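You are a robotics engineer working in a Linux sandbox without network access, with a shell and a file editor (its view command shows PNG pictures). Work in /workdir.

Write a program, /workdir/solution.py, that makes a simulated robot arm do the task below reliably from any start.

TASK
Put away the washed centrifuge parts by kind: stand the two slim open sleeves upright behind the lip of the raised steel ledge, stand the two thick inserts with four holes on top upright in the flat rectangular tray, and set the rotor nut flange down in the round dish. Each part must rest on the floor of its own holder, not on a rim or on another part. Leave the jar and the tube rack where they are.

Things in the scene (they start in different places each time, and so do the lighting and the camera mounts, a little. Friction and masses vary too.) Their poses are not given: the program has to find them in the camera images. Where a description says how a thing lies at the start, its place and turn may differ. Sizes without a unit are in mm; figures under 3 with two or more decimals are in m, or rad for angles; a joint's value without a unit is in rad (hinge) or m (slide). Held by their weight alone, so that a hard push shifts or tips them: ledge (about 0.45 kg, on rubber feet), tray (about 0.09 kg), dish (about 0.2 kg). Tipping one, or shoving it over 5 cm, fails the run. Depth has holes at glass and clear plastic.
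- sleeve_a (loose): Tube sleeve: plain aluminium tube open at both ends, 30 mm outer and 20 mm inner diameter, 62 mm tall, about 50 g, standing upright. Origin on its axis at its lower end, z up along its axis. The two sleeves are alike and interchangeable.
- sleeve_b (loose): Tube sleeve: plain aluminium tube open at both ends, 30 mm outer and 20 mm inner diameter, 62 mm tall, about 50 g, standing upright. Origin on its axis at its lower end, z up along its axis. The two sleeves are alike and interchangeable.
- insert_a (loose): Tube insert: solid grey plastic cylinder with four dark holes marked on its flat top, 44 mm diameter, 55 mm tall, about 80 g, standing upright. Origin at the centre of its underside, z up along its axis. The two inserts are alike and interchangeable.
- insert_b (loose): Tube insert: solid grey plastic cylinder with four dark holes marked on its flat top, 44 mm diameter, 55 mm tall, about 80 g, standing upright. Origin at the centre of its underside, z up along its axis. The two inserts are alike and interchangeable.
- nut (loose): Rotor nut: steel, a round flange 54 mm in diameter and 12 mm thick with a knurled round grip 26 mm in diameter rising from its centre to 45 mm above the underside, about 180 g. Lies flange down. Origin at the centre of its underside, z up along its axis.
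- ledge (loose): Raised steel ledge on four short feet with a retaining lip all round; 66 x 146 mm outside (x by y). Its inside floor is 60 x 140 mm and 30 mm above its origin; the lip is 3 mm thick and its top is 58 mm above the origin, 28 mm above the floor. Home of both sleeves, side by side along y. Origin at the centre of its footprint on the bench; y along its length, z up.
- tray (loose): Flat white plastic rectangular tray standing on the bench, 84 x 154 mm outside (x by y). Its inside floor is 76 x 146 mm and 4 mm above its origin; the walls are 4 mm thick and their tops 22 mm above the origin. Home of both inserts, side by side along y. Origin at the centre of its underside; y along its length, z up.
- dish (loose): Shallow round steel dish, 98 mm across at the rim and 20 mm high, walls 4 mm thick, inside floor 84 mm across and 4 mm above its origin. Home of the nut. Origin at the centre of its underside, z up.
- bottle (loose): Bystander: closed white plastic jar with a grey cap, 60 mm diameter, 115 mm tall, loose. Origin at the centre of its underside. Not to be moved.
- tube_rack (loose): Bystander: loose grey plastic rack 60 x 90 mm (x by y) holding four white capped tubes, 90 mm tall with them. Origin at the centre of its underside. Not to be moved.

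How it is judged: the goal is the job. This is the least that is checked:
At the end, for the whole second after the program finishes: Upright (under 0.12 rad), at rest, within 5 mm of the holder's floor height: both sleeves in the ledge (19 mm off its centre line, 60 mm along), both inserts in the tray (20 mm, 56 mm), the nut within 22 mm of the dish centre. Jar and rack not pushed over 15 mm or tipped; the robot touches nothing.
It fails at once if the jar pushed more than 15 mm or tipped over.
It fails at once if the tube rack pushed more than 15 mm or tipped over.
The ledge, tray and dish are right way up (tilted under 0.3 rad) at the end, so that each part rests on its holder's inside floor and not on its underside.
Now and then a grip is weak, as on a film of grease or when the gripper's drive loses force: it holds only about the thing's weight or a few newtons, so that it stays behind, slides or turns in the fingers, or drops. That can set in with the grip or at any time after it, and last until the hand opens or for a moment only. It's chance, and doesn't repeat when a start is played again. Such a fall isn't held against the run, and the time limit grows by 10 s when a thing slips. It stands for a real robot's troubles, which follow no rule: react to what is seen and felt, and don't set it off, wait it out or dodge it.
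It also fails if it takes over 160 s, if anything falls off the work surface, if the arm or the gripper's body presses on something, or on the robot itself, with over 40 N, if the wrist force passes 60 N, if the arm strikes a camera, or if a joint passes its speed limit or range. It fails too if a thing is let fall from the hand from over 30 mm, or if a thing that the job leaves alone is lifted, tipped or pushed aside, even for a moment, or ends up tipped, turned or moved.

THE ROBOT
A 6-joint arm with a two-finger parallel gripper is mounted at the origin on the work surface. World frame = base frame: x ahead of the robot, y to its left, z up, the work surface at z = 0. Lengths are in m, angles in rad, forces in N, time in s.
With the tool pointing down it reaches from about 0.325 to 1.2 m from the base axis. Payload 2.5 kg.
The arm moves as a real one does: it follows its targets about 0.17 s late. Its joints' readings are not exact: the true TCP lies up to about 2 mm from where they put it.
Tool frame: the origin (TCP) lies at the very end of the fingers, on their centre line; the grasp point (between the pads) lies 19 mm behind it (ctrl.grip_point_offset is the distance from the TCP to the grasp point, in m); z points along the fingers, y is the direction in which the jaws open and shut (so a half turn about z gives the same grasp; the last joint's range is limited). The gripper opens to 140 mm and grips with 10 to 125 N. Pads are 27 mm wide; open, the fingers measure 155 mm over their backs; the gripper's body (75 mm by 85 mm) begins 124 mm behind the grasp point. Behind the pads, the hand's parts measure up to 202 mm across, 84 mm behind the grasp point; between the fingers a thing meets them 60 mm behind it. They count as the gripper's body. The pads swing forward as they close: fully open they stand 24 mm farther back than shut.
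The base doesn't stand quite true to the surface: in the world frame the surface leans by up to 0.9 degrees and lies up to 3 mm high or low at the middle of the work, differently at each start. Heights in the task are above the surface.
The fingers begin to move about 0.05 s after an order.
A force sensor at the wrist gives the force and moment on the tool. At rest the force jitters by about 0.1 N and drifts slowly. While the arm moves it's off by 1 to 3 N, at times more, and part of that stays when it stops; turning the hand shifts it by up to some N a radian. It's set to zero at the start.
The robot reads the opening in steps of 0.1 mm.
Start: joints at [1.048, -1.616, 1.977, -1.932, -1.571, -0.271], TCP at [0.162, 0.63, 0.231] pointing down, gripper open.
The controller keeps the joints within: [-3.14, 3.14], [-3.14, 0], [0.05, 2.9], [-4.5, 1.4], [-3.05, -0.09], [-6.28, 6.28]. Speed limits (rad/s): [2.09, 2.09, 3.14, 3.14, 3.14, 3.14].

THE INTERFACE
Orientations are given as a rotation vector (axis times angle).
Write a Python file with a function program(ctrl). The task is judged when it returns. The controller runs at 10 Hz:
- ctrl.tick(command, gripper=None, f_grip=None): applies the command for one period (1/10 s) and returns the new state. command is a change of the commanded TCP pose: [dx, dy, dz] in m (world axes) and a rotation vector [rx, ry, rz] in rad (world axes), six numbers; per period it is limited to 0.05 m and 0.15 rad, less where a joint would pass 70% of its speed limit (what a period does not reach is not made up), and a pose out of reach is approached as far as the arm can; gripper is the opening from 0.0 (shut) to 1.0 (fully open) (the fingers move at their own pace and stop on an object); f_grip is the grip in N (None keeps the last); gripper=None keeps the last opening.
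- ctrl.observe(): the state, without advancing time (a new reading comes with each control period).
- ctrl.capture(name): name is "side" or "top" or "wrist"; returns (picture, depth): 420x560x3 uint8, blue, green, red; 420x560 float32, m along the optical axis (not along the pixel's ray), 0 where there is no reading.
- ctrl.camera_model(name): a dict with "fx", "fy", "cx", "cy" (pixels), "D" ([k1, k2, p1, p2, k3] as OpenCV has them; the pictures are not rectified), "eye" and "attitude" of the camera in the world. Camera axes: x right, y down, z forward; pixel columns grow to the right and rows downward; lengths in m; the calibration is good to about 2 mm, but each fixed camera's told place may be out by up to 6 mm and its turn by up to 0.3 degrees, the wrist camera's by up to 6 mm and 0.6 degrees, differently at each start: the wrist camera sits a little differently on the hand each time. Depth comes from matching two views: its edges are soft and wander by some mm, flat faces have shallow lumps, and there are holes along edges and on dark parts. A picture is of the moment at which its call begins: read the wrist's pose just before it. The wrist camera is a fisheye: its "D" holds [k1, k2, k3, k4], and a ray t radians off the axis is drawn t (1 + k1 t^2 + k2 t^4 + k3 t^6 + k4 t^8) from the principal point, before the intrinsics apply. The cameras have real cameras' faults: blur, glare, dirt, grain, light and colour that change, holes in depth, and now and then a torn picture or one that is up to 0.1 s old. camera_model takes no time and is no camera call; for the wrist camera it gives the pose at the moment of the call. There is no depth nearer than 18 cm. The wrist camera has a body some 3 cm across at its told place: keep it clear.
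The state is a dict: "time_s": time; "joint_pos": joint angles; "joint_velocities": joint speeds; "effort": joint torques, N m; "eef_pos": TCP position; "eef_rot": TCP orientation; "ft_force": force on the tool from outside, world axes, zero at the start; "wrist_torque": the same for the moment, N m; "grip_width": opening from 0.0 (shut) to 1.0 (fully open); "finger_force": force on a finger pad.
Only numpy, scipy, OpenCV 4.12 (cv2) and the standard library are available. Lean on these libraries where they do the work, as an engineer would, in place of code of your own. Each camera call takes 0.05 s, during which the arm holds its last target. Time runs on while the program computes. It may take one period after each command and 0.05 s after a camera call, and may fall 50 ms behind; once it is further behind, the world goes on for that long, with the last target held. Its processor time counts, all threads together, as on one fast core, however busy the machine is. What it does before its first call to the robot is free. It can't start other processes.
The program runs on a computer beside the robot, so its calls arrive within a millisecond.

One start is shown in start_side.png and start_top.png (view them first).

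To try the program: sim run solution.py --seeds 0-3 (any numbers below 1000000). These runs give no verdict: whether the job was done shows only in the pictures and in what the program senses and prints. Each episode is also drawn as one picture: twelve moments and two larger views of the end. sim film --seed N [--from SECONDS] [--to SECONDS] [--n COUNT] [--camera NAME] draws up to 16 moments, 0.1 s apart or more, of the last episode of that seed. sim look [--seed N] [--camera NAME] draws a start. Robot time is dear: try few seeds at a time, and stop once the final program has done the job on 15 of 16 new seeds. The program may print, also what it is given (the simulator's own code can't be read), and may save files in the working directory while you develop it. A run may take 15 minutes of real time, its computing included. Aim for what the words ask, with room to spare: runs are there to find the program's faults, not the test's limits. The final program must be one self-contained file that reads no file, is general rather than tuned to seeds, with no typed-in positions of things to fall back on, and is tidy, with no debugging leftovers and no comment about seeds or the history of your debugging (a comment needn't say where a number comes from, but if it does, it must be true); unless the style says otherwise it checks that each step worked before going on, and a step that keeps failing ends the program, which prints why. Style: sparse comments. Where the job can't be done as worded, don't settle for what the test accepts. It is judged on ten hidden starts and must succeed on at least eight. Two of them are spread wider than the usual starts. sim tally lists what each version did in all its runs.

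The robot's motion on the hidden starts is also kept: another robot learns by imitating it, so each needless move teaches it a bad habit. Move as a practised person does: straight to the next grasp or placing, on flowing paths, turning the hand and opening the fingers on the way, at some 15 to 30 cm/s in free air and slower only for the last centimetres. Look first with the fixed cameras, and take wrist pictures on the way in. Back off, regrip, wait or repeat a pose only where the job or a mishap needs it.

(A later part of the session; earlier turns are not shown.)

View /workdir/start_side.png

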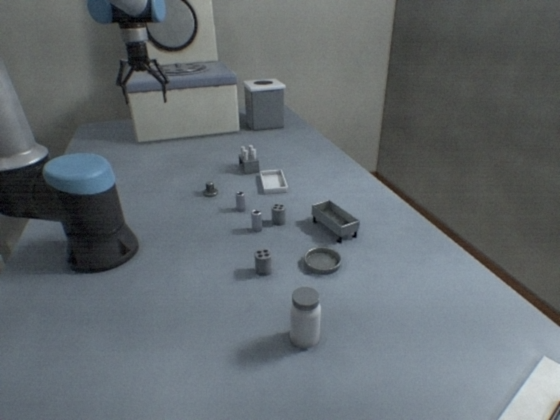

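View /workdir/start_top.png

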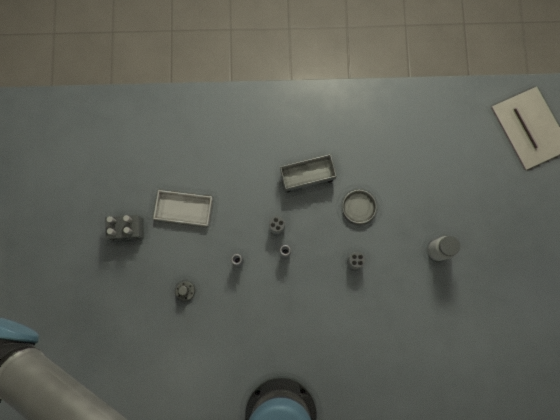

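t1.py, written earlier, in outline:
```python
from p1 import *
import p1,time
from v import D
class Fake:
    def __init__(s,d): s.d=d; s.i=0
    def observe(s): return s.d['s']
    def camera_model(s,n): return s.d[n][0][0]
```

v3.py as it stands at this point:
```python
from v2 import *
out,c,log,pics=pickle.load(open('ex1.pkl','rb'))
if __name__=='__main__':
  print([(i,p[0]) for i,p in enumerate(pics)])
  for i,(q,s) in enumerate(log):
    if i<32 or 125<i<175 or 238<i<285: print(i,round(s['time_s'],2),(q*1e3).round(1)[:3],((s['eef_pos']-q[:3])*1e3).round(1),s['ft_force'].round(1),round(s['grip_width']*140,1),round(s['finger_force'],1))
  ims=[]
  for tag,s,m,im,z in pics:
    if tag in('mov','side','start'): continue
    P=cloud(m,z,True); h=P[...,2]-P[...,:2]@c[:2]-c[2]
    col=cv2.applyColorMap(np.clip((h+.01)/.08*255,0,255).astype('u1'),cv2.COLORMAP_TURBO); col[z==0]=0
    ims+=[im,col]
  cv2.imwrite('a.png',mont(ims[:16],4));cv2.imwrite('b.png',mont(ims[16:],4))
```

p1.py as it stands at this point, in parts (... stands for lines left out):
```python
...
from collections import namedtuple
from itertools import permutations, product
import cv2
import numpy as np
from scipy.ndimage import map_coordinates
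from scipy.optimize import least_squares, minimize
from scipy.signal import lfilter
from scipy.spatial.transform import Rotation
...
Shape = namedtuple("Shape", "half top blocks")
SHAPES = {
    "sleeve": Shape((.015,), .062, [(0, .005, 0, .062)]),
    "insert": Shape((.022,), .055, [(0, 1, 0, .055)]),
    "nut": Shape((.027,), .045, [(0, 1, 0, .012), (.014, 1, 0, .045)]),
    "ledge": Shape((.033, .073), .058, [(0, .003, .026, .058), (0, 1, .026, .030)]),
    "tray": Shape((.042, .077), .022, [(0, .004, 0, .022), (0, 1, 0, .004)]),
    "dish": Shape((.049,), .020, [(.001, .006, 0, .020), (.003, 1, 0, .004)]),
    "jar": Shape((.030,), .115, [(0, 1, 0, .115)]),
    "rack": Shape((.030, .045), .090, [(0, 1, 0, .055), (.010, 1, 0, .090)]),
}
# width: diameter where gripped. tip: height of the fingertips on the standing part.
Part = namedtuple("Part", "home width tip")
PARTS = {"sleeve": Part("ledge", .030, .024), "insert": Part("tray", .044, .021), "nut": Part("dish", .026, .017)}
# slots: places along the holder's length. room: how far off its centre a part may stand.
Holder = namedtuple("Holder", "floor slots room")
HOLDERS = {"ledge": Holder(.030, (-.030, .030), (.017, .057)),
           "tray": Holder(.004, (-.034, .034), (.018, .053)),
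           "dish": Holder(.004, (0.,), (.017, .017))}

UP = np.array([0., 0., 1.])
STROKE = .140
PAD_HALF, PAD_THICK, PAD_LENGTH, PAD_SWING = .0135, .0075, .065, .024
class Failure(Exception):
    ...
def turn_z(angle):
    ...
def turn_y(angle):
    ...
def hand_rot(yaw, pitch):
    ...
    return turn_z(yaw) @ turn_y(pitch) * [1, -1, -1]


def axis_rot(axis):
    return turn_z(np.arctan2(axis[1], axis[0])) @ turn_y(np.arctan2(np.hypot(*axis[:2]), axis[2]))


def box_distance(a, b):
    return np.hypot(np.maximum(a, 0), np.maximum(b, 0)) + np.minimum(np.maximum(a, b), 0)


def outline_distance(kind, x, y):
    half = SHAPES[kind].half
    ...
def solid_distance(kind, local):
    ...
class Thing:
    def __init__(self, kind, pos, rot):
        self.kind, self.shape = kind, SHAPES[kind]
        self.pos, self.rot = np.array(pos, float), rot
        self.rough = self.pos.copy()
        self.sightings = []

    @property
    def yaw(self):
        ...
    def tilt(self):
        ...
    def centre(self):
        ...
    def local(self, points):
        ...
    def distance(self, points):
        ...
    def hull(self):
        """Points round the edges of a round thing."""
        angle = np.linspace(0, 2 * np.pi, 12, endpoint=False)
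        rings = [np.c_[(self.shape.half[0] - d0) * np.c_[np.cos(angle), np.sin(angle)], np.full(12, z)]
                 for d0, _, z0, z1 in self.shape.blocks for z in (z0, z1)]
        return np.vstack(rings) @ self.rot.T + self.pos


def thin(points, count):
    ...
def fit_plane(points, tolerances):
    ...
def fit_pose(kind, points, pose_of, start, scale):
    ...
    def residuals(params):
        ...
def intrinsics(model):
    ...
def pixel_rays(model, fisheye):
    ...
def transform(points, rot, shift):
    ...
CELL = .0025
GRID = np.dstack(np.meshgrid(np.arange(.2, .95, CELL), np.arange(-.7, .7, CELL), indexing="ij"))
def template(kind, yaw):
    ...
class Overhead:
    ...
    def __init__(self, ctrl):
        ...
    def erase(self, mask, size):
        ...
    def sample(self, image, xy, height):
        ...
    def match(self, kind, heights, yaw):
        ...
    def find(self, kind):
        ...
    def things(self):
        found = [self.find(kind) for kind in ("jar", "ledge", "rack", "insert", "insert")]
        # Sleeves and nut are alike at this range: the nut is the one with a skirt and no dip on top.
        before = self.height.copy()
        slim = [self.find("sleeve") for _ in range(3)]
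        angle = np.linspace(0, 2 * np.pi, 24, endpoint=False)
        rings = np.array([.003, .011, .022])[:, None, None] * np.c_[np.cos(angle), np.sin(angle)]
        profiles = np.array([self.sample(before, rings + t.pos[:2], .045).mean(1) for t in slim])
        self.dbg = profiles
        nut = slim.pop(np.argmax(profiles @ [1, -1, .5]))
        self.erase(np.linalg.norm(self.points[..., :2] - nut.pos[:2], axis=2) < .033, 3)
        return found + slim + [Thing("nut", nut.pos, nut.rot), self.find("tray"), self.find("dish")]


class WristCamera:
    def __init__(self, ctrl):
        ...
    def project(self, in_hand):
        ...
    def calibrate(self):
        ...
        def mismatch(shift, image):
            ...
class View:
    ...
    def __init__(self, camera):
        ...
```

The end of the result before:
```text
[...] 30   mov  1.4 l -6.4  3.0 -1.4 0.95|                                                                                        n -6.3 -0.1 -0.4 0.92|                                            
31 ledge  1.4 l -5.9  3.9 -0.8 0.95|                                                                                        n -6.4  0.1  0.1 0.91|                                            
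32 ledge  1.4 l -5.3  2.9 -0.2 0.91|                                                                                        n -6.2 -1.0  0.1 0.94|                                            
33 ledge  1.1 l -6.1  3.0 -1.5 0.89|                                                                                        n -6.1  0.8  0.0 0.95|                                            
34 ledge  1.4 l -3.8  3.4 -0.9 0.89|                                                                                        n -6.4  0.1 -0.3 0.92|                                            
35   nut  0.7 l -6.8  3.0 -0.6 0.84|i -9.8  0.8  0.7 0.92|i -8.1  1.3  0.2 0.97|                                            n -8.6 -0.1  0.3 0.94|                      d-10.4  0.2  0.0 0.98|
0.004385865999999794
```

```bash
cd /workdir; python3 - <<'E'
import numpy as np
q=[1.048, -1.616, 1.977, -1.932, -1.571, -0.271]
d=[.1807,0,0,.17415,.11985,.11655];a=[0,-.6127,-.57155,0,0,0];al=[np.pi/2,0,0,np.pi/2,-np.pi/2,0]
T=np.diag([-1.,-1,1,1])
for i in range(6):
    c,s,ca,sa=np.cos(q[i]),np.sin(q[i]),np.cos(al[i]),np.sin(al[i])
    T=T@np.array([[c,-s*ca,s*sa,a[i]*c],[s,c*ca,-c*sa,a[i]*s],[0,sa,ca,d[i]],[0,0,0,1]]);print(T[:3,3])
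E
sed -i '/self.dbg/d' p1.py
cat > p2.py <<'E'

    def pixels(self, points):
        """Where points appear, the depth they would have and the depth read there (0 if none)."""
        in_hand = (points + np.outer(np.c_[points[:, :2], np.ones(len(points))] @ self.plane, UP) - self.pos) @ self.rot
        column, row = np.round(self.camera.project(in_hand)).astype(int).T
        inside = (column >= 0) & (column < 560) & (row >= 0) & (row < 420)
        index = np.clip(row, 0, 419), np.clip(column, 0, 559)
        return index, (in_hand - self.camera.eye) @ self.camera.rot[:, 2], self.depth[index] * inside

    def presence(self, part):
        """1 if something fills the part's place, -1 if the camera sees through it, 0 if it is hidden."""
        ring = circle(PARTS[part.kind].width / 2 - .003, .75 * part.shape.top)
        _, expected, read = self.pixels(ring @ part.rot.T + part.pos)
        if np.mean(read > expected + .012) > .5:
            return -1
        return int(np.mean((read > expected - .035) & (read > 0)) > .75)

    def shows_holes(self, insert):
        """Whether the insert's z axis ends in the face with the holes; None if neither end is in good view."""
        towards = (self.eye - insert.centre) / np.linalg.norm(self.eye - insert.centre)
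        facing = towards @ insert.rot[:, 2]
        face = np.vstack([circle(r, insert.shape.top * (facing > 0)) for r in np.linspace(.002, .016, 8)])
        index, expected, read = self.pixels(face @ insert.rot.T + insert.pos)
        clear = abs(read - expected) < .012
        if abs(facing) < .45 or clear.mean() < .45:
            return None
        dark, light = np.percentile(self.picture[index][clear].mean(1), [12, 88])
        return bool(dark < .7 * light) == bool(facing > 0)


# ---------------------------------------------------------------- the map

def fit_part(kind, points, centre, axis):
    """Pose of a part in any attitude, and the share of the points on it."""
    base, half = axis_rot(axis), SHAPES[kind].top / 2

    def pose_of(p):
        rot = base @ Rotation.from_rotvec([p[3], p[4], 0]).as_matrix()
        return p[:3] - rot[:, 2] * half, rot

    params, share = fit_pose(kind, points, pose_of, [*centre, 0, 0], [.001] * 3 + [.04] * 2)
    part = Thing(kind, *pose_of(params))
    if part.tilt < .2:
        part = Thing(kind, part.pos + (part.rot[:, 2] - UP) * 2 * half, np.eye(3))
    return part, share


def crown(kind, points):
    """Centre of a standing part, guessed from its highest points."""
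    top = np.percentile(points[:, 2], 95)
    return np.r_[points[points[:, 2] > top - .007, :2].mean(0), top - SHAPES[kind].top / 2]


class Scene:
    def __init__(self, overhead):
        self.things = overhead.things()
        self.plane = overhead.plane
        self.levels = []
        self.lost = []
        self.offsets = {}
        self.holders = {t.kind: t for t in self.things if t.kind in HOLDERS}

    @property
    def parts(self):
        return [t for t in self.things if t.kind in PARTS]

    def home(self, part):
        return self.holders[PARTS[part.kind].home]

    def level(self, xy):
        """World z of the bench: the overhead plane, corrected by the nearest wrist pictures."""
        samples = np.array(self.levels or [[0, 0, 0]])
        nearest = np.argsort(np.linalg.norm(samples[:, :2] - xy[:2], axis=1))[:5]
        return self.plane @ [xy[0], xy[1], 1] + np.median(samples[nearest, 2])

    def at_home(self, part):
        holder = self.home(part)
        spec = HOLDERS[holder.kind]
        x, y, z = holder.local(part.pos)
        if part.tilt > .1 or abs(z - spec.floor) > .006:
            return False
        if holder.kind == "dish":
            return np.hypot(x, y) < spec.room[0]
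        return abs(x) < spec.room[0] and spec.slots[1] - .012 < abs(y) < spec.room[1]

    def free_slots(self, part):
        holder = self.home(part)
        taken = [holder.local(p.pos)[1] for p in self.parts if p.kind == part.kind and p is not part and self.at_home(p)]
        return [slot for slot in HOLDERS[holder.kind].slots if all(slot * y < 0 for y in taken)]

    def slot_pos(self, part, slot):
        holder = self.home(part)
        return holder.pos + holder.rot @ [0, slot, HOLDERS[holder.kind].floor]

    def near(self, pos, reach, skip=None):
        return [t for t in self.things if t is not skip and np.linalg.norm(t.pos[:2] - pos[:2]) < reach]

    def unexplained(self, points, things, margin):
        keep = np.ones(len(points), bool)
        for thing in things:
            keep &= thing.distance(points) > (margin if thing.kind not in ("jar", "rack") else .015)
        return keep

    def measure(self, thing, view):
        """A fresh fit of a mapped thing, or None."""
        points = view.points[np.linalg.norm(view.points[:, :2] - thing.centre[:2], axis=1) < .11]
        gap = thing.distance(points)
        keep = gap < (.010 if thing.sightings else .018)
        if thing.tilt < .1:
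            keep &= thing.local(points)[:, 2] > .45 * thing.shape.top - .012 * (thing.kind == "nut")
        points, gap = points[keep], gap[keep]
        points = points[self.unexplained(points, self.near(thing.pos, .17, thing), np.minimum(gap, .006))]
        if len(points) * (np.linalg.norm(view.eye - thing.centre) / view.camera.matrix[0, 0]) ** 2 < 3e-4:
            return None
        points = thin(points, 200)
        if thing.kind in PARTS:
            centre = crown(thing.kind, points) if thing.tilt < .1 else thing.centre
            found, share = fit_part(thing.kind, points, centre, thing.rot[:, 2])
        else:
            spin = float(thing.kind != "dish")
            (x, y, yaw), share = fit_pose(thing.kind, points, lambda p: (np.r_[p[:2], 0], turn_z(p[2] * spin)),
                                          [*thing.pos[:2], thing.yaw], [.001, .001, .02])
            found = Thing(thing.kind, [x, y, 0], turn_z(yaw * spin))
            on_rim = found.local(points)[points[:, 2] > thing.shape.top - .008]
            if len(on_rim) < 20 or np.any(np.ptp(on_rim[:, :2], axis=0) < 1.3 * np.array(thing.shape.half)):
                return None
        return found if share > .8 else None

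    def track(self, thing, view):
        found = self.measure(thing, view)
        if found is None:
            return
        direction = found.rot[:, 2 if thing.kind in PARTS else 0]
        thing.sightings.append([np.linalg.norm(view.eye - found.centre), *found.pos, *direction])
        thing.sightings = sorted(thing.sightings)[:3]
        estimate = np.median(thing.sightings, axis=0)
        thing.pos, direction = estimate[1:4], estimate[4:]
        if thing.kind not in PARTS:
            thing.rot = turn_z(np.arctan2(direction[1], direction[0]))
        else:
            thing.rot = axis_rot(direction)
            if thing.tilt < .1 and abs(thing.pos[2]) < .004:
                thing.pos[2] = 0
        if thing.rough is not None:
            self.offsets[thing] = (thing.pos - thing.rough) * [1, 1, 0]

    def update(self, view, focus=None):
        """Refine the thing in focus and the others that this picture shows better than before."""
        if not view.ok:
            return
        self.levels.append([*view.pos[:2], view.level - self.plane @ [*view.pos[:2], 1]])
        gains = {}
        for thing in self.near(view.eye, .36):
            if thing.kind in PARTS and (thing.sightings or thing.rough is None):
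                seen = view.presence(thing)
                thing.misses = 0 if seen > 0 else thing.misses - seen
                if thing.misses >= 3:
                    self.lose(thing)
                if seen < 1:
                    continue
            if thing.kind not in ("jar", "rack"):
                worst = thing.sightings[2][0] if len(thing.sightings) == 3 else 1.
                gains[thing] = worst - np.linalg.norm(view.eye - thing.centre) + (thing is focus)
        for thing in sorted(gains, key=gains.get, reverse=True)[:4]:
            if gains[thing] > .01:
                self.track(thing, view)
        # What the wrist has not seen yet shares the overhead camera's error with what it has.
        for thing in self.things:
            if self.offsets and thing.rough is not None and not thing.sightings:
                thing.pos = thing.rough + np.median(list(self.offsets.values()), axis=0)

    def lose(self, part):
        if part in self.things:
            self.things.remove(part)
        self.lost.append(part)

    def put(self, part, pos, rot):
        part.pos, part.rot, part.rough, part.sightings, part.misses = np.array(pos), rot, None, [], 0
        self.things.append(part)

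    def identify(self, kind, view):
        """The part of this kind that best fits something the map does not explain, or None."""
        points = view.points[(view.points[:, 2] < .13) & np.all(
            (view.points[:, :2] > GRID[0, 0]) & (view.points[:, :2] < GRID[-1, -1]), axis=1)]
        points = points[self.unexplained(points, self.things, .005)]
        cells = tuple(((points[:, :2] - GRID[0, 0]) / CELL).astype(int).T)
        occupied = np.zeros(GRID.shape[:2], np.uint8)
        occupied[cells] = 1
        labels = cv2.connectedComponents(cv2.dilate(occupied, np.ones((2, 2))))[1][cells]
        best, best_area = None, 3e-4
        for label in np.argsort(-np.bincount(labels, minlength=1))[:4]:
            blob = points[labels == label]
            if len(blob) < 60 or np.ptp(blob[:, :2], axis=0).max() > .12:
                continue
            area = len(blob) * (np.linalg.norm(view.eye - blob.mean(0)) / view.camera.matrix[0, 0]) ** 2
            blob = thin(blob, 200)
            radius = PARTS[kind].width / 2
            lying = np.r_[blob[:, :2].mean(0), np.percentile(blob[:, 2], 90) - radius]
            if kind == "nut":
                starts = [(lying - .012 * UP, turn_z(a) @ [.92, 0, -.39]) for a in np.arange(6) * np.pi / 3]
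            else:
                starts = [(lying, turn_z(a)[:, 0]) for a in np.arange(4) * np.pi / 4]
            for centre, axis in [(crown(kind, blob), UP)] + starts:
                if area <= best_area:
                    break
                part, share = fit_part(kind, blob, centre, axis)
                if (share > .7 and share * area > best_area and part.hull()[:, 2].min() > -.005
                        and view.presence(part) >= 0):
                    best, best_area = part, share * area * (1.05 if part.tilt < .1 else 1)
        return best


# ---------------------------------------------------------------- planning

DT = .1
SPEED, LIFT_SPEED, CREEP, TURN_SPEED, LEAN_SPEED = .30, .17, .008, 1.0, .7
HEADROOM = .014
TCP_TO_WRIST, MIN_RADIUS, MAX_RADIUS, MAX_LEAN = .37, .35, 1.1, 1.0
GRIP_FORCE = 30.
APPROACH_GAP, RELEASE_GAP = .024, .011

# The fingertips go to the point `along` the part's axis, and `depth` past it.
Grasp = namedtuple("Grasp", "yaw pitch along depth opening")
# A held part: its origin in the hand's frame and its lean about the jaw axis.
Hold = namedtuple("Hold", "x z lean")


def held_pose(hold):
    return np.array([hold.x, 0, hold.z]), hand_rot(0, 0) @ turn_y(hold.lean)


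def hand_spheres(opening):
    """The hand, its camera and the wrist as rows of (x, y, z, radius) in the hand's frame."""
    inner, r = opening / 2, PAD_THICK / 2
    rows = [(x, side * (inner + r), -z, r) for side in (-1, 1) for x in (r - PAD_HALF, 0, PAD_HALF - r)
            for z in np.linspace(r, PAD_LENGTH, 9)]
    rows += [(x, side * y, -z, .012) for side in (-1, 1) for x in (-.007, .007) for y, z in (
        (inner + .008, .068), (inner + .019, .083), (inner / 2 + .036, .11), (.054, .14), (.054, .165))]
    rows += [(0, 0, -.09, .011), (0, 0, -.187, .046), (0, 0, -.25, .05), (0, 0, -.32, .06), (.08, .011, -.224, .025)]
    return np.array(rows)


def wrist_radius(pose):
    return np.linalg.norm((pose[:3] - TCP_TO_WRIST * hand_rot(*pose[3:])[:, 2])[:2])


def reachable(pose):
    return MIN_RADIUS - .02 < wrist_radius(pose) < MAX_RADIUS and abs(pose[4]) <= MAX_LEAN


def clearances(scene, pose, spheres, things):
    """Gaps from the hand to the bench and to each thing."""
    centres = spheres[:, :3] @ hand_rot(*pose[3:]).T + pose[:3] - UP * scene.level(pose)
    gaps = [(centres[:, 2] - spheres[:, 3]).min()]
    for thing in things:
        gaps.append((thing.distance(centres) - spheres[:, 3]).min() - .008 * (thing.kind in ("jar", "rack")))
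    return np.array(gaps)


def crowding(gaps, wanted):
    return np.sum(np.maximum(wanted - gaps, 0) ** 2) / wanted ** 2 + 20 * (gaps.min() < .001)


def grasp_pose(scene, part, grasp):
    tip = part.pos + part.rot[:, 2] * grasp.along + hand_rot(grasp.yaw, grasp.pitch)[:, 2] * grasp.depth
    return np.r_[tip + UP * scene.level(tip), grasp.yaw, grasp.pitch]


def place_pose(scene, spot, hold, yaw):
    tip = spot - hand_rot(yaw, -hold.lean) @ held_pose(hold)[0]
    return np.r_[tip + UP * scene.level(spot), yaw, -hold.lean]


def nearest_turn(yaw, reference):
    yaw = reference + (yaw - reference + np.pi) % (2 * np.pi) - np.pi
    return yaw - 2 * np.pi * np.sign(yaw) * (abs(yaw) > 4.5)


def grasp_options(part, yaw_now, yaw_next):
    """Grasps with their costs. A fallen part is taken with the hand leaning to its top end,
    so that the hand leans the other way once the part stands."""
    spec = PARTS[part.kind]
    for gap, gap_cost in ((APPROACH_GAP, 0), (APPROACH_GAP / 2, .6)):
        if part.tilt < .1:
            for yaw in yaw_next + np.radians(np.arange(-120, 121, 10)):
                yield Grasp(yaw, 0, spec.tip, 0, spec.width + gap), (
                    gap_cost + .12 * abs(yaw - yaw_now) + .2 * abs(yaw - yaw_next))
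            continue
        heading = np.arctan2(part.rot[1, 2], part.rot[0, 2])
        ends = [(heading, part.tilt, 0, 1)]
        if part.kind == "sleeve" and abs(part.tilt - np.pi / 2) < .4:
            ends.append((heading + np.pi, np.pi - part.tilt, part.shape.top, -1))
        for (heading, tilt, origin, way), side, share, height, depth in product(
                ends, (1, -1), (.38, .5, .62, 1), (.52, .65, .8), (.002, .007, .014)):
            if tilt * (1 - share) <= MAX_LEAN:
                yaw = nearest_turn(heading + np.pi * (side < 0), yaw_now)
                grasp = Grasp(yaw, side * tilt * share, origin + way * height * part.shape.top, depth, spec.width + gap)
                yield grasp, (gap_cost + .12 * abs(yaw - yaw_now) + 2 * abs(height - .6) - 25 * depth
                              + tilt * (share ** 2 + (1 - share) ** 2 * 1.3))


def choose_grasp(scene, part, yaw_now):
    """The cheapest grasp and its cost; a cost of 20 or more means that it would collide."""
    others = scene.near(part.pos, .4, part)
    closed = hand_spheres(PARTS[part.kind].width + .008)
    best, best_cost = None, np.inf
    for grasp, cost in sorted(grasp_options(part, yaw_now, scene.home(part).yaw), key=lambda option: option[1]):
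        pose = grasp_pose(scene, part, grasp)
        if cost < best_cost and reachable(pose):
            gaps = clearances(scene, pose, hand_spheres(grasp.opening), others)
            cost += 2 * crowding(gaps[1:], .014) + crowding(gaps[:1], .006) if others else crowding(gaps, .006)
            cost += crowding(clearances(scene, pose, closed, [part])[1:], .003)
            if cost < best_cost:
                best, best_cost = grasp, cost
    return best, best_cost


def choose_yaw(scene, part, spot, hold, yaw_now):
    """The hand's turn for setting a part down, and its cost."""
    spheres, others = hand_spheres(PARTS[part.kind].width + RELEASE_GAP), scene.near(spot, .4)

    def cost(yaw):
        pose = place_pose(scene, spot, hold, yaw)
        return (.2 * abs(yaw - yaw_now) + 2 * crowding(clearances(scene, pose, spheres, others), .010)
                + 40 * (not reachable(pose)))

    yaws = [nearest_turn(scene.home(part).yaw + turn, yaw_now) for turn in np.radians(np.arange(0, 360, 15))]
    return min((cost(yaw), yaw) for yaw in yaws + [yaw_now])[::-1]


def shortest_rounds(scene, parts, start):
    """For each part, the slot and the total travel of the best round that begins with it."""
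    rounds = {}
    spots = {p: {slot: scene.slot_pos(p, slot)[:2] for slot in scene.free_slots(p)} for p in parts}
    for slots in product(*spots.values()):
        slot_of = dict(zip(parts, slots))
        if len({(p.kind, slot_of[p]) for p in parts}) < len(parts):
            continue
        for order in permutations(parts):
            stops = [start[:2]] + [xy for p in order for xy in (p.pos[:2], spots[p][slot_of[p]])]
            travel = np.linalg.norm(np.diff(stops, axis=0), axis=1).sum()
            rounds[order[0]] = min(rounds.get(order[0], (np.inf, 0)), (travel, slot_of[order[0]]))
    return rounds


def glide(duration, ramp):
    """Progress from 0 to 1, per period: steady for about `duration`, with smooth ends."""
    ticks = max(duration / DT, 1)
    speed = np.convolve(np.r_[np.ones(int(ticks)), [ticks % 1] * bool(ticks % 1)], np.hanning(ramp + 2)[1:-1])
    return np.cumsum(speed) / speed.sum()


def descent(drop, ease, end_speed):
    """Distances covered per period, slowing in proportion to the distance left."""
    covered = [0.]
    while covered[-1] < drop:
        speed = min(LIFT_SPEED, .05 * len(covered), end_speed + (drop - covered[-1]) / ease)
        covered.append(min(covered[-1] + speed * DT, drop))
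    return np.array(covered)


def delayed(profile, delay, length):
    return np.r_[np.zeros(delay), profile, np.full(length, profile[-1])][:length]


def as_followed(commands):
    """The arm's lag behind commands that start from zero."""
    return lfilter([.05, .55], [1, -.4], commands)


def lowest_heights(scene, poses, spheres):
    """The least TCP z at each pose for the hand and its load to pass over everything."""
    offsets = np.array([spheres[:, :3] @ hand_rot(*pose[3:]).T for pose in poses])
    xy, radius = offsets[..., :2] + poses[:, None, :2], spheres[:, 3]
    under = np.zeros(xy.shape[:2])
    for thing in scene.things:
        if thing.tilt < .1:
            local = (xy - thing.pos[:2]) @ thing.rot[:2, :2]
            gap, top = outline_distance(thing.kind, local[..., 0], local[..., 1]), thing.pos[2] + thing.shape.top
        else:
            gap, top = np.linalg.norm(xy - thing.centre[:2], axis=2) - .036, thing.hull()[:, 2].max()
        margin = .025 if thing.kind in ("jar", "rack") else .008
        under = np.maximum(under, top * (gap < radius + margin))
    return (under + radius - offsets[..., 2]).max(1) + HEADROOM + [scene.level(pose) for pose in poses]


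def plan_path(scene, start, goal, spheres, rise, drop, gentle=False):
    """Lift, travel and descent, overlapped as far as the things in the way allow. The hand goes
    straight up by `rise` and straight down by `drop`. Returns poses and the travel's progress."""
    change = (goal - start) * [1, 1, 0, 1, 1]
    length = np.linalg.norm(change[:2])
    outward = np.r_[(start + goal)[:2] / np.linalg.norm((start + goal)[:2]), 0, 0, 0]
    stations = np.linspace(0, 1, int(length / .012) + 12)
    least_radius = min(MIN_RADIUS, wrist_radius(start), wrist_radius(goal)) - .002

    def route(progress, bow):
        return start + np.outer(progress, change) + np.outer(bow * np.sin(np.pi * progress), outward)

    bow = next((b for b in np.arange(0, .3, .02) if min(map(wrist_radius, route(stations, b))) > least_radius), .3)
    floor = np.maximum.reduce([lowest_heights(scene, route(stations, bow), spheres),
                               (start[2] + rise) * (stations * length < .02) - 1e-9,
                               (goal[2] + drop) * ((1 - stations) * length < .02) - 1e-9])
    sweep = length + .05 * abs(change[3]) + .05 * abs(change[4])
    cruise = max(floor.max() + .008, goal[2]) if sweep > .003 else max(start[2], goal[2])
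    travel = glide(max(np.hypot(length, 2.2 * bow) / SPEED, abs(change[3]) / TURN_SPEED, abs(change[4]) / LEAN_SPEED),
                   int(np.clip(3 + 25 * length, 3, 7)))
    if cruise >= start[2]:
        up = (cruise - start[2]) * glide((cruise - start[2]) / LIFT_SPEED, 4)
    else:
        up = (cruise - start[2]) * glide(max((start[2] - cruise) / LIFT_SPEED, (len(travel) - 5) * DT), 5)
    down = descent(cruise - goal[2], *((.25, CREEP) if gentle else (.16, .02)))

    def combine(wait, lead):
        count = max(len(up), wait + len(travel), lead + len(down))
        progress = delayed(travel, wait, count + 3)
        climb = delayed(up, 0, count + 3) - delayed(down, lead, count + 3)
        done = as_followed(progress)
        under_way = (done * sweep > .002) & ((1 - done) * sweep > .003)
        safe = start[2] + as_followed(climb) >= np.interp(done, stations, floor)
        return progress[:count], climb[:count], np.all(safe[under_way])

    late = len(up) + len(travel) + 8
    wait = next((w for w in range(len(up) + 3) if combine(w, late + w)[2]), len(up) + 3)
    earliest = max(len(up) - 3, wait + len(travel) - len(down), 0)
    lead = next((d for d in range(earliest, late + wait) if combine(wait, d)[2]), late + wait)
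    progress, climb, _ = combine(wait, lead)
    poses = route(progress, bow)
    poses[:, 2] += climb
    return poses, progress


# ---------------------------------------------------------------- the job

class Arm:
    def __init__(self, ctrl):
        self.ctrl = ctrl
        self.state = ctrl.observe()
        self.pose = self.measured(0.)
        self.velocity = np.zeros(5)
        self.opening = STROKE
        self.forces = [self.state["ft_force"]]

    def measured(self, yaw_hint):
        yaw, pitch, _ = Rotation.from_rotvec(self.state["eef_rot"]).as_euler("ZYX")
        return np.r_[self.state["eef_pos"], yaw_hint + (yaw - yaw_hint + np.pi) % (2 * np.pi) - np.pi, pitch]

    @property
    def actual(self):
        return self.measured(self.pose[3])

    @property
    def width(self):
        return self.state["grip_width"] * STROKE

    @property
    def push(self):
        """The newest force less its recent level, which takes out the sensor's offsets."""
        return self.forces[-1] - np.median(self.forces[-8:], axis=0)

    def step(self, pose=None):
        change = np.zeros(5) if pose is None else pose - self.pose
        change /= max(1, np.linalg.norm(change[:3]) / .045, np.linalg.norm(change[3:]) / .14)
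        turn = Rotation.from_matrix(hand_rot(*(self.pose + change)[3:]) @ hand_rot(*self.pose[3:]).T).as_rotvec()
        self.state = self.ctrl.tick(np.r_[change[:3], turn], self.opening / STROKE, GRIP_FORCE)
        self.pose, self.velocity = self.pose + change, change
        self.forces.append(self.state["ft_force"])

    def brake(self):
        for _ in range(2):
            if np.linalg.norm(self.velocity[:2]) > .005:
                self.step(self.pose + self.velocity * [.5, .5, 0, .5, .5])

    def give_way(self):
        self.step(self.actual + [0, 0, .0003, 0, 0])


class Job:
    def __init__(self, ctrl):
        self.scene = Scene(Overhead(ctrl))
        self.camera = WristCamera(ctrl)
        self.arm = Arm(ctrl)
        self.hold = None
        self.look()

    def note(self, text):
        print(f"{self.arm.state['time_s']:5.1f} s  {text}")

    def look(self, focus=None):
        view = View(self.camera)
        self.scene.update(view, focus)
        return view

    def move(self, goal, spheres, watch, rise=0., drop=0., gentle=False):
        """Follow a planned path, bending it as `goal()` changes. `watch` is called each period with
        the tick and the progress; what it returns, if anything, ends the move and is returned."""
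        arm = self.arm
        poses, progress = plan_path(self.scene, arm.pose, goal(), spheres, rise, drop, gentle)
        limit = np.array([.004, .004, .006, .03, .05])
        shift, index = np.zeros(5), 0
        for tick in range(len(poses) + 30):
            lacking = goal() - poses[-1] - shift
            shift += np.clip(.7 * lacking, -limit, limit)
            arm.step(poses[index] + shift * np.where([0, 0, 1, 0, 0], 1, progress[index]))
            if np.linalg.norm(arm.push) > 15:
                arm.give_way()
                return "touched"
            event = watch(tick, progress[index])
            if event:
                return event
            if progress[index] < .99 or np.all(abs(lacking) < 1.5 * limit):
                index += 1
            if index == len(poses):
                return None
        return "unsteady"

    def rise_to(self, xy, height, yaw):
        """Take the empty hand to a pose for looking."""
        arm = self.arm
        goal = np.r_[xy, height + self.scene.level(xy), yaw, 0]

        def watch(tick, progress):
            if tick % 3 == 2:
                self.look()

        self.move(lambda: goal, hand_spheres(arm.opening), watch)
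        arm.step()

    def pick(self, part, grasp):
        """Close the fingers on a part. Returns what went wrong, or None."""
        arm, scene = self.arm, self.scene

        def goal():
            return grasp_pose(scene, part, grasp)

        def watch(tick, progress):
            if progress > .15:
                arm.opening = grasp.opening
            above = arm.pose[2] - goal()[2]
            if tick % (2 if progress > .8 else 3) == 1 and (progress < .99 or above > .008):
                self.look(part)
            if part in scene.lost:
                return "it is not where it was"
            if progress > .95 and above < .05 and not part.sightings:
                for _ in range(3):
                    arm.step()
                    self.look(part)
                if not part.sightings:
                    scene.lose(part)
                    return "the wrist camera does not find it"
            if progress > .99 and arm.push[2] > 6:
                arm.give_way()
                return "touched"

        event = self.move(goal, hand_spheres(max(grasp.opening, arm.opening)), watch, drop=.03)
        if event:
            arm.brake()
            return event
        for _ in range(6):
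            if np.linalg.norm((arm.actual - goal())[:3]) < .002:
                break
            arm.step(goal())
        else:
            arm.pose = arm.actual
            return "the hand did not reach it"
        arm.opening = 0.
        for _ in range(6):
            before = arm.width
            arm.step()
            if arm.state["finger_force"] > .5 * GRIP_FORCE and before - arm.width < .001:
                break
        if abs(arm.width - PARTS[part.kind].width) > .005:
            arm.opening = grasp.opening
            return f"the fingers closed to {arm.width * 1000:.0f} mm"
        pose = arm.actual
        hand = hand_rot(*pose[3:])
        origin, axis = part.pos + UP * scene.level(part.pos), part.rot[:, 2]
        if part.kind == "sleeve" and axis @ hand[:, 2] > 0:
            origin, axis = origin + axis * part.shape.top, -axis
        (x, _, z), axis = (origin - pose[:3]) @ hand, axis @ hand
        self.hold = Hold(x, z, np.arctan2(axis[0], -axis[2]))
        scene.things.remove(part)

    def seen_hold(self, part, view):
        """How the part sits between the pads in this picture, or None."""
        x, y, z = abs(view.in_hand).T
        keep = (y < PARTS[part.kind].width / 2 - .003) & (x < .06) & (z < .065)
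        keep[keep] = self.scene.unexplained(view.points[keep], self.scene.near(view.pos, .2), .004)
        if keep.sum() < 60:
            return None
        points = thin(view.in_hand[keep], 200)
        params, share = fit_pose(part.kind, points, lambda p: held_pose(Hold(*p)), self.hold, [.001, .001, .04])
        return Hold(*params) if share > .8 else None

    def place(self, part, slot):
        """Carry the held part to its slot and let go of it. Returns what went wrong, or None."""
        arm, scene = self.arm, self.scene
        holder, gripped = scene.home(part), arm.width

        def goal():
            return place_pose(scene, scene.slot_pos(part, slot), self.hold, yaw) + [0, 0, .001, 0, 0]

        def watch(tick, progress):
            if arm.width < gripped - .006:
                return "dropped"
            above = arm.pose[2] - goal()[2]
            if progress > .99 and arm.push[2] > 3.5:
                arm.give_way()
                return "touched"
            if tick % 3 == 2 and (progress < .99 or above > .006):
                seen = self.seen_hold(part, self.look(holder))
                DEBUG(self, 'hold', seen)
                if seen is None:
                    return None
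                if abs(seen.lean - self.hold.lean) > .15:
                    self.hold = seen
                    return "turned"
                if abs(seen.z - self.hold.z) > .004:
                    self.hold = self.hold._replace(z=seen.z)

        for _ in range(4):
            yaw, cost = choose_yaw(scene, part, scene.slot_pos(part, slot), self.hold, arm.pose[3])
            if cost >= 20:
                raise Failure(f"no room for the hand at the {holder.kind}")
            load = Thing(part.kind, *held_pose(self.hold)).hull()
            spheres = np.vstack([hand_spheres(gripped), np.c_[load, np.full(len(load), .002)]])
            event = self.move(goal, spheres, watch, rise=.022, drop=.02, gentle=True)
            while event is None and arm.actual[2] > goal()[2] - .007:
                arm.step(np.r_[goal()[:2], arm.pose[2] - CREEP * DT, goal()[3:]])
                event = watch(0, 1.)
            miss = arm.actual - goal()
            DEBUG(self, 'miss', event, miss)
            if event == "dropped":
                scene.lose(part)
                arm.brake()
                return "it slipped out of the fingers"
            if event in (None, "touched") and np.linalg.norm(miss[:2]) < .005 and miss[2] < .007:
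                break
            self.note(f"{part.kind}: {event} on the way, going in again")
            arm.brake()
            holder.sightings = []
            holder.rough = None
        else:
            raise Failure(f"the {part.kind} does not go down into the {holder.kind}")
        arm.opening = PARTS[part.kind].width + RELEASE_GAP
        arm.step()
        arm.step()
        scene.put(part, scene.slot_pos(part, slot), np.eye(3))

    def recover(self, part):
        """Look until the lost part is seen at rest, and map it. Returns whether it was found."""
        last = None
        for _ in range(12):
            self.arm.step()
            view = self.look()
            found = self.scene.identify(part.kind, view) if view.ok else None
            if found is None and last is None and _ > 0:
                return False
            if found and last and np.linalg.norm(found.centre - last.centre) < .002:
                self.scene.lost.remove(part)
                self.scene.put(part, found.pos, found.rot)
                self.scene.track(part, view)
                return True
            last = found
        return False

    def search(self):
        arm, scene = self.arm, self.scene
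        for thing in scene.things:
            if thing.sightings:
                thing.sightings, thing.rough = [], None
        here, yaw = arm.pose[:2], arm.pose[3]
        radius, bearing = np.linalg.norm(here), np.arctan2(here[1], here[0])
        posts = [(here, .12, yaw), (turn_z(bearing)[:2, 0] * max(radius - .18, .36), .2, bearing)]
        posts += [(turn_z(bearing + turn)[:2, 0] * .45, .22, bearing + turn) for turn in (.5, -.5)]
        for post in posts:
            arm.opening = max(arm.opening, .07) if arm.opening == 0 else arm.opening
            self.rise_to(*post)
            for part in list(scene.lost):
                if self.recover(part):
                    self.note(f"{part.kind} found, leaning {np.degrees(part.tilt):.0f} degrees")
                    DEBUG(self, 'found', part.pos, part.rot[:, 2])
                    if part.kind == "insert":
                        self.find_top(part)
            if not scene.lost:
                return
        raise Failure(f"a lost {scene.lost[0].kind} cannot be found")

    def find_top(self, insert):
        """Point a fallen insert's axis at the end with the holes."""
        arm = self.arm
        along = np.r_[insert.rot[:2, 2] / max(np.linalg.norm(insert.rot[:2, 2]), 1e-6)]
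        along *= np.sign(along @ (arm.pose[:2] - insert.centre[:2]) + 1e-9)
        posts = [insert.centre[:2] + way * .2 * along - .08 * turn_z(arm.pose[3])[:2, 0] for way in (1, -1)]
        for post in [None] + [xy for xy in posts if np.linalg.norm(xy) > MIN_RADIUS]:
            if post is not None:
                self.rise_to(post, .1, arm.pose[3])
            votes = [self.look(insert).shows_holes(insert) for _ in range(3)]
            if votes.count(True) > 1:
                return
            if votes.count(False) > 1:
                insert.pos = insert.pos + insert.rot[:, 2] * insert.shape.top
                insert.rot, insert.sightings = axis_rot(-insert.rot[:, 2]), []
                return
        raise Failure("cannot see which end of the fallen insert is its top")

    def next_part(self, todo):
        scene, arm = self.scene, self.arm
        rounds = shortest_rounds(scene, todo, arm.pose)
        options = []
        for part in sorted(rounds, key=lambda p: (p.tilt < .1 and p.pos[2] < .003, rounds[p])):
            grasp, cost = choose_grasp(scene, part, arm.pose[3])
            options.append((cost, part, grasp, rounds[part][1]))
            if cost < (1.2 if part.tilt < .1 else 20):
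                return options[-1][1:]
        cost, *choice = min(options, key=lambda option: option[0])
        if cost >= 20:
            raise Failure(f"no room to take hold of the {choice[0].kind}")
        return choice

    def run(self):
        arm, scene = self.arm, self.scene
        tries = {part: 0 for part in scene.parts}
        while True:
            if scene.lost:
                self.search()
            todo = [part for part in scene.parts if not scene.at_home(part)]
            if not todo:
                self.rise_to(arm.pose[:2], max(arm.pose[2] + .08, .12), arm.pose[3])
                self.look()
                for part in scene.parts:
                    if not part.sightings:
                        scene.lose(part)
                if not scene.lost and all(map(scene.at_home, scene.parts)):
                    self.note("all five parts were seen standing in their holders")
                    return
                continue
            part, grasp, slot = self.next_part(todo)
            tries[part] += 1
            if tries[part] > 5:
                raise Failure(f"five tries with a {part.kind} have failed")
            DEBUG(self, 'grasp', part.kind, part.pos, grasp)
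            trouble = self.pick(part, grasp) or self.place(part, slot)
            self.note(f"{part.kind}: {trouble or 'set down in the ' + scene.home(part).kind}")
            if trouble and part not in scene.lost:
                scene.lose(part)


def program(ctrl):
    try:
        Job(ctrl).run()
    except Failure as failure:
        print(f"Stopped: {failure}.")
E
python3 - <<'E'
s=open('/workdir/p1.py').read()
s=s.replace("""        self.sightings = []
""","""        self.sightings = []
        self.misses = 0
""")
s=s.replace('''        angle = np.linspace(0, 2 * np.pi, 12, endpoint=False)
        rings = [np.c_[(self.shape.half[0] - d0) * np.c_[np.cos(angle), np.sin(angle)], np.full(12, z)]
                 for d0, _, z0, z1 in self.shape.blocks for z in (z0, z1)]
''','''        rings = [circle(self.shape.half[0] - d0, z) for d0, _, z0, z1 in self.shape.blocks for z in (z0, z1)]
''')
s=s.replace('''def box_distance''','''def circle(radius, z):
    angle = np.linspace(0, 2 * np.pi, 16, endpoint=False)
    return np.c_[radius * np.cos(angle), radius * np.sin(angle), np.full(16, z)]


def box_distance''')
s=s.replace('''        angle = np.linspace(0, 2 * np.pi, 24, endpoint=False)
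        rings = np.array([.003, .011, .022])[:, None, None] * np.c_[np.cos(angle), np.sin(angle)]
''','''        rings = np.array([circle(radius, 0)[:, :2] for radius in (.003, .011, .022)])
''').replace('.044, .021','.044, .023')
open('/workdir/work.py','w').write(s+open('/workdir/p2.py').read())
E
cat > t2.py <<'E'
from work import *
import time
from t1 import Fake,D
from v3 import pics
w=WristCamera(Fake(D[0])); sc=Scene(Overhead(Fake(D[0]))); th=[t for t in sc.things if t.kind not in('jar','rack')]; r0=[t.pos.copy() for t in th]
job=Job.__new__(Job); job.scene=sc; job.hold=Hold(0,.024,0)
for i,(tag,s,m,im,z) in enumerate(pics):
    if tag=='side': continue
    if i==18: part=min(sc.parts,key=lambda p:np.linalg.norm(p.pos[:2]-s['eef_pos'][:2])); sc.things.remove(part)
    w.ctrl=Fake({'s':s,'wrist':[(m,im,z)]}); t0=time.process_time(); v=View(w); sc.update(v); t1=time.process_time()-t0;line=''
    for t,r in zip(th,r0):
        f=sc.measure(t,v) if t in sc.near(v.eye,.36) else None
        line+=('%s%5.1f%5.1f%5.1f%2d|'%(t.kind[0],*(f.pos-r)*1e3,v.presence(t) if t.kind in PARTS else 0) if f else ' '*16+'%2d|'%(v.presence(t) if t.kind in PARTS else 0))
    h=job.seen_hold(part,v) if 18<=i<34 else None
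    print('%2d %3.0f'%(i,t1*1e3),line,np.round(h,4) if h else '',len(sc.lost))
    if i==34:
        t0=time.process_time(); f=sc.identify('sleeve',v); print(sc.holders['ledge'].local(f.pos),f.tilt,time.process_time()-t0,sc.identify('insert',v),sc.identify('nut',v))
    if i in(6,7,9): print([v.shows_holes(t) for t in th if t.kind=='insert'])
E
OPENBLAS_NUM_THREADS=1 python3 t2.py
```

```text
[0.     0.     0.1807]
[-0.01382418 -0.02398862  0.79277412]
[0.25315925 0.4392984  0.59089697]
[0.1022711  0.52625235 0.59089697]
[0.16211279 0.63009354 0.59092138]
[0.16214521 0.63010226 0.47437139]
 0  16                  0|                 0|                 0|                 0|                 0|                -1|                 0|                 0|  0
 1   9                  0|                 0|                 0|                 0|                 1|                 1|                 0|                 0|  0
 2  10                  0|                 1|                 1|                 0|                 1|                 1|                 0|                 0|  0
 3  37                  0|                 1|i-12.1 -3.2  0.3 1|s -8.2  1.4 -1.4 1|                 1|                 1|t -9.0 -5.2  0.0 0|                 0|  0
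 4  46                  0|                 1|i -9.9 -3.1  0.0 1|s -6.0 -1.1 -1.3 1|                 1|n-11.0 -0.6  0.1 1|t -7.6 -3.1  0.0 0|d-12.2 -3.6  0.0 0|  0
 5  45                  0|i-11.3 -2.0  0.3 1|i-11.1 -0.5  0.2 1|s -6.0  1.1 -1.3 1|s -6.7  9.4 -0.8 1|n -9.9 -1.9 -0.2 1|t -6.6 -1.8  0.0 0|d-11.5 -2.3  0.0 0|  0
 6  38                  0|i-11.9 -1.1  0.6 1|i-10.5 -0.7  0.2 1|s -6.7 -0.1 -1.7 1|s-11.2 -0.5 -1.5 1|n-10.2 -0.4  0.3 1|t -6.9 -2.0  0.0 0|d-11.0 -3.0  0.0 0|  0
[True, True]
 7  43                  0|i -9.5 -1.8  0.4 1|i-10.8 -1.0  0.2 1|s -2.6 -3.4 -0.5 0|s -9.6 -1.2 -1.2 1|n-10.0 -3.2 -0.1 1|t -6.7 -2.6  0.0 0|d-11.0 -3.6  0.0 0|  0
[True, True]
 9  41                  0|                 0|i-10.7 -3.0  0.2 1|s -6.8 -0.8 -0.7 1|                 0|n -9.8 -3.6 -0.1 0|t -7.1 -3.2  0.0 0|d-11.2 -3.3  0.0 0|  0
[None, True]
11  42                  0|i-10.8-35.7 30.3 0|i -9.9 -1.1  0.2 1|s  4.1-24.5 -1.8 0|s -8.5 -1.7 -0.9 1|n -9.3 -2.8 -0.1 1|                 0|d -9.7 -3.1  0.0 0|  0
12  46                  0|i-11.3 -1.3  0.5 1|i -9.3 -0.8  0.3 1|                 0|s -9.3 -2.6 -1.3 1|n -8.7 -2.2  0.2 1|                 0|d -9.7 -3.0  0.0 0|  0
13  36                  0|i-10.7 -1.1  0.2 1|i -9.2 -0.4  0.2 1|                 0|s -7.5 -1.2 -0.5 1|n -7.5 -2.5 -0.0 1|                 0|d-10.2 -1.4  0.0 0|  0
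14  58 l -8.0  3.0  0.0 0|i-10.4 -0.6  0.5 1|                 0|                 0|s -7.6 -0.1 -0.9 1|n -9.1 -0.6 -0.2 1|                 0|d -9.6 -0.8  0.0 0|  0
15  41 l -8.0  3.3  0.0 0|i -5.3 -2.9  0.5 0|                 1|                 1|s -7.5  0.9 -1.0 1|n -7.8  0.2  0.2 1|                 0|d -9.5 -0.2  0.0 0|  0
16  17 l -8.4  2.6  0.0 0|i -8.0 -0.7  0.8 0|                 1|                 1|s -7.2  0.6 -0.8 1|n -8.2 -0.0  0.3 1|                 0|d-10.0 -0.0  0.0 0|  0
17  39 l -7.9  2.8  0.0 0|                 0|                 1|                 1|s -7.2 -0.6 -0.3 1|n -6.9 -0.4  0.6 0|                 0|d -9.6 -1.1  0.0 0|  0
18  25 l -7.7  2.3  0.0 0|                 0|                 1|                 1|                 1|n -8.1 -1.2  0.2 0|                 0|d -9.4 -0.8  0.0 0| [-0.0014  0.0246 -0.008 ] 0
19  12 l -8.2  2.4  0.0 0|                 0|                 1|                 1|                -1|n -8.3  0.3  0.1 1|                 0|d -9.9 -0.2  0.0 0| [-0.0013  0.0247 -0.0146] 0
20  14 l -8.6  3.2  0.0 0|i-10.0  6.3  0.2 0|i -8.7  1.9  0.0 1|                 1|                -1|n -6.7 -1.1  0.7 0|                 0|d-10.4  0.4  0.0 0| [-0.0008  0.0248 -0.0208] 0
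21   9 l -9.4  3.9  0.0 0|                 0|                 0|                 0|                -1|                 0|                 0|d-12.0 -0.0  0.0 0| [-0.0012  0.0249 -0.013 ] 0
22  11                  0|                 0|                 0|                 0|                -1|                 0|t -6.6 -0.4  0.0 0|d-11.4 -1.0  0.0 0| [-0.0013  0.0251 -0.0111] 0
23  11                  0|                 0|i  0.4 -0.5  1.0 0|                 0|                -1|                 0|t -6.7  0.5  0.0 0|d-12.3 -0.7  0.0 0| [-0.0012  0.025  -0.016 ] 0
24   9                  0|                 1|                 0|                 0|                -1|n-10.2 -0.6 -0.3 1|t -7.3 -0.9  0.0 0|d-12.5 -1.0  0.0 0| [-0.0015  0.0248 -0.0111] 0
25  17                  0|                 1|i-12.7  6.7  0.3 0|                 0|                -1|n-12.4  5.1 -0.3 1|t -9.7  2.7  0.0 0|d-14.4  4.9  0.0 0| [-0.0012  0.0247 -0.012 ] 0
26  17                  0|                 1|i-11.4  2.0  0.2 0|s -4.2 -0.2 -1.3 1|                -1|                 1|t -8.6 -1.6  0.0 0|d-13.0 -2.6  0.0 0| [-0.0006  0.0251 -0.0294] 0
27  16                  0|                 1|i-12.2  0.4  0.2 0|s -3.4 -0.2 -1.6 1|                -1|                 1|t -9.0 -1.3  0.0 0|d-13.3 -2.5  0.0 0| [-0.0014  0.0252 -0.0066] 0
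28  11                  0|                 1|                 0|                 0|                -1|n-10.1  0.2  0.1 1|t -8.1 -1.6  0.0 0|d-12.8 -2.1  0.0 0| [-0.0013  0.025  -0.0126] 0
29  12 l -8.0  3.3  0.0 0|                 0|                 1|                 1|                 0|n -8.4  0.1 -0.2 0|                 0|d-10.8  0.1  0.0 0| [-0.001   0.0251 -0.0214] 0
30  22 l -6.4  3.8  0.0 0|                 0|                 1|                 1|                -1|n -6.6 -0.2 -0.2 1|                 0|                 0| [-0.0012  0.0249 -0.0137] 0
31  10 l -6.4  3.8  0.0 0|                 0|                 1|                 1|                -1|n -6.1  0.1  0.0 1|                 0|                 0| [-0.0011  0.025  -0.0165] 0
32  24 l -6.0  2.6  0.0 0|                 0|                 1|                 0|                -1|n -5.7 -0.9  0.0 1|                 0|                 0| [-0.001   0.0252 -0.0176] 0
33  17 l -6.4  2.7  0.0 0|                 0|                 1|                 0|                -1|n -5.9  0.5 -0.1 1|                 0|                 0| [-0.0005  0.0249 -0.0316] 0
34   9 l -6.6  3.6  0.0 0|                 0|                 1|                 1|                -1|n -5.9 -0.0 -0.1 1|                 0|                 0|  0
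[0.00018318 0.00380269 0.02946944] 0.0 0.05080831899999971 None <work.Thing object at 0x7f72182abed0>
35  12 l -8.1  3.5  0.0 0|i-10.1 -0.7  0.9 0|i -7.8  1.5  0.3 1|                 0|                -1|n -8.1  0.1  0.3 1|                 0|d-10.4  0.2  0.0 0|  0
```

```bash
cd /workdir; cat > ed.py <<'E'
def edit(pairs,f='/workdir/work.py'):
    s=open(f).read()
    for a,b in pairs:
        assert s.count(a)==1,(s.count(a),a)
        s=s.replace(a,b)
    open(f,'w').write(s)
E
python3 - <<'E'
from ed import edit
edit([("= .37, .35","= .36, .35"),
("""            found, share = fit_part(thing.kind, points, centre, thing.rot[:, 2])
""","""            found, share = fit_part(thing.kind, points, centre, thing.rot[:, 2])
            if found.rot[:, 2] @ thing.rot[:, 2] < .98 or abs(found.centre[2] - thing.centre[2]) > .006:
                return None
"""),
("""    def shows_holes""","""    def sees_through(self, part):
        \"\"\"The share of the part's bulk that this picture shows to be empty space.\"\"\"
        rings = [circle(part.shape.half[0] - d0 - .004, z) for d0, _, z0, z1 in part.shape.blocks
                 for z in (z0 + .005, (z0 + z1) / 2, z1 - .005)]
        _, expected, read = self.pixels(np.vstack(rings) @ part.rot.T + part.pos)
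        return np.mean(read > expected + .004)

    def shows_holes"""),
("view.presence(part) >= 0):","view.sees_through(part) < .2):"),
("""                thing.misses = 0 if seen > 0 else thing.misses - seen
                if thing.misses >= 3:
                    self.lose(thing)
                if seen < 1:
                    continue
""","""                if thing.sightings:
                    thing.misses = 0 if seen > 0 else thing.misses - seen
                elif seen and np.linalg.norm(thing.pos[:2] - view.pos[:2]) < .1:
                    thing.misses += 1
                if thing.misses > 3:
                    self.lose(thing)
                    continue
                if seen < 1:
                    continue
"""),
])
E
cat > devtail.py <<'E'

import pickle, os, traceback
LOG={'ticks':[],'caps':[],'dbg':[]}
def DEBUG(job,*a):
    LOG['dbg'].append((job.arm.state['time_s'],)+tuple(np.copy(x) if isinstance(x,np.ndarray) else (tuple(x) if isinstance(x,tuple) else x) for x in a))
class Rec:
    def __init__(s,c): s.c=c; s.held=0; s.n=0; s.k=0
    def observe(s): return s.c.observe()
    def camera_model(s,n): return s.c.camera_model(n)
    def capture(s,n):
        st=s.c.observe(); m=s.c.camera_model(n); r=s.c.capture(n); LOG['caps'].append((n,st,m)+tuple(r)); return r
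    def tick(s,cmd,g=None,f=None):
        if g==0: 
            s.held+=1
            if s.held==1: s.n+=1
        else: s.held=0
        if s.n in DROP and s.held>=DROP[s.n] and s.held<DROP[s.n]+1: g=s.c.observe()['grip_width']+.04
        st=s.c.tick(cmd,g,f); LOG['ticks'].append((np.array(cmd),g,st)); return st
def program(ctrl):
    job=None
    try:
        job=Job(Rec(ctrl)); job.run()
    except Failure as e: print('Stopped:',e)
    except Exception: print(traceback.format_exc())
    if job:
        sc=job.scene
        print(' '.join('%s%s'%(p.kind[0],np.round(sc.home(p).local(p.pos)*1e3).astype(int)) for p in sc.parts))
    LOG['caps']=[(n,st,m,cv2.imencode('.jpg',im,[1,95])[1],np.clip(z*1e4,0,65000).astype('u2')) for n,st,m,im,z in LOG['caps']]
    f='/workdir/logs/%d.pkl'%int(LOG['caps'][0][2]['eye'][0]*1e7%1e5); print(f)
    pickle.dump(LOG,open(f,'wb'))
E
mkdir -p logs; cat > mk.sh <<'E'
# usage: mk.sh '{grasp number: ticks after closing}'
(cat work.py; cat devtail.py; echo "DROP=${1:-{\}}") > dev.py
E
sh mk.sh; tail -1 dev.py; OPENBLAS_NUM_THREADS=1 python3 t2.py | tail -3; sim run dev.py --seeds 0-1
```

```text
DROP={}
34  11 l -6.6  3.6  0.0 0|                 0|                 1|                 1|                -1|n -5.9 -0.0 -0.1 1|                 0|                 0|  0
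[0.00018318 0.00380269 0.02946944] 0.0 0.05388730300000022 None None
35  11 l -8.1  3.5  0.0 0|i-10.1 -0.7  0.9 0|i -7.8  1.5  0.3 1|                 0|                -1|n -8.1  0.1  0.3 1|                 0|d-10.4  0.2  0.0 0|  0
seed 0: ran (35.99 s, 0.44 s of it while the program computed)
  peaks (forces smoothed over 0.04 s; joint_speed as a share of its limit): {'wrist_N': 14.71, 'joint_speed': 0.31}
  printed:
      8.4 s  sleeve: set down in the ledge
     14.1 s  nut: set down in the dish
     20.2 s  sleeve: set down in the ledge
     27.5 s  insert: set down in the tray
     33.4 s  insert: set down in the tray
     34.5 s  all five parts were seen standing in their holders
    s[ 1 30 30] n[2 1 4] s[  1 -31  30] i[  1 -34   4] i[ 0 35  4]
    /workdir/logs/27590.pkl
seed 1: ran (32.85 s, 0.45 s of it while the program computed)
  peaks (forces smoothed over 0.04 s; joint_speed as a share of its limit): {'wrist_N': 16.35, 'joint_speed': 0.31}
  printed:
      7.4 s  insert: set down in the tray
     12.4 s  insert: set down in the tray
     18.3 s  sleeve: set down in the ledge
     23.7 s  sleeve: set down in the ledge
     30.3 s  nut: set down in the dish
     31.4 s  all five parts were seen standing in their holders
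    i[ 0 34  4] i[  0 -35   4] s[ 2 29 30] s[  1 -31  30] n[1 1 0]
    /workdir/logs/34097.pkl
seed 0 drawn, picture: /workdir/pics/film_15_0.png
seed 1 drawn, picture: /workdir/pics/film_15_1.png
2 run
```

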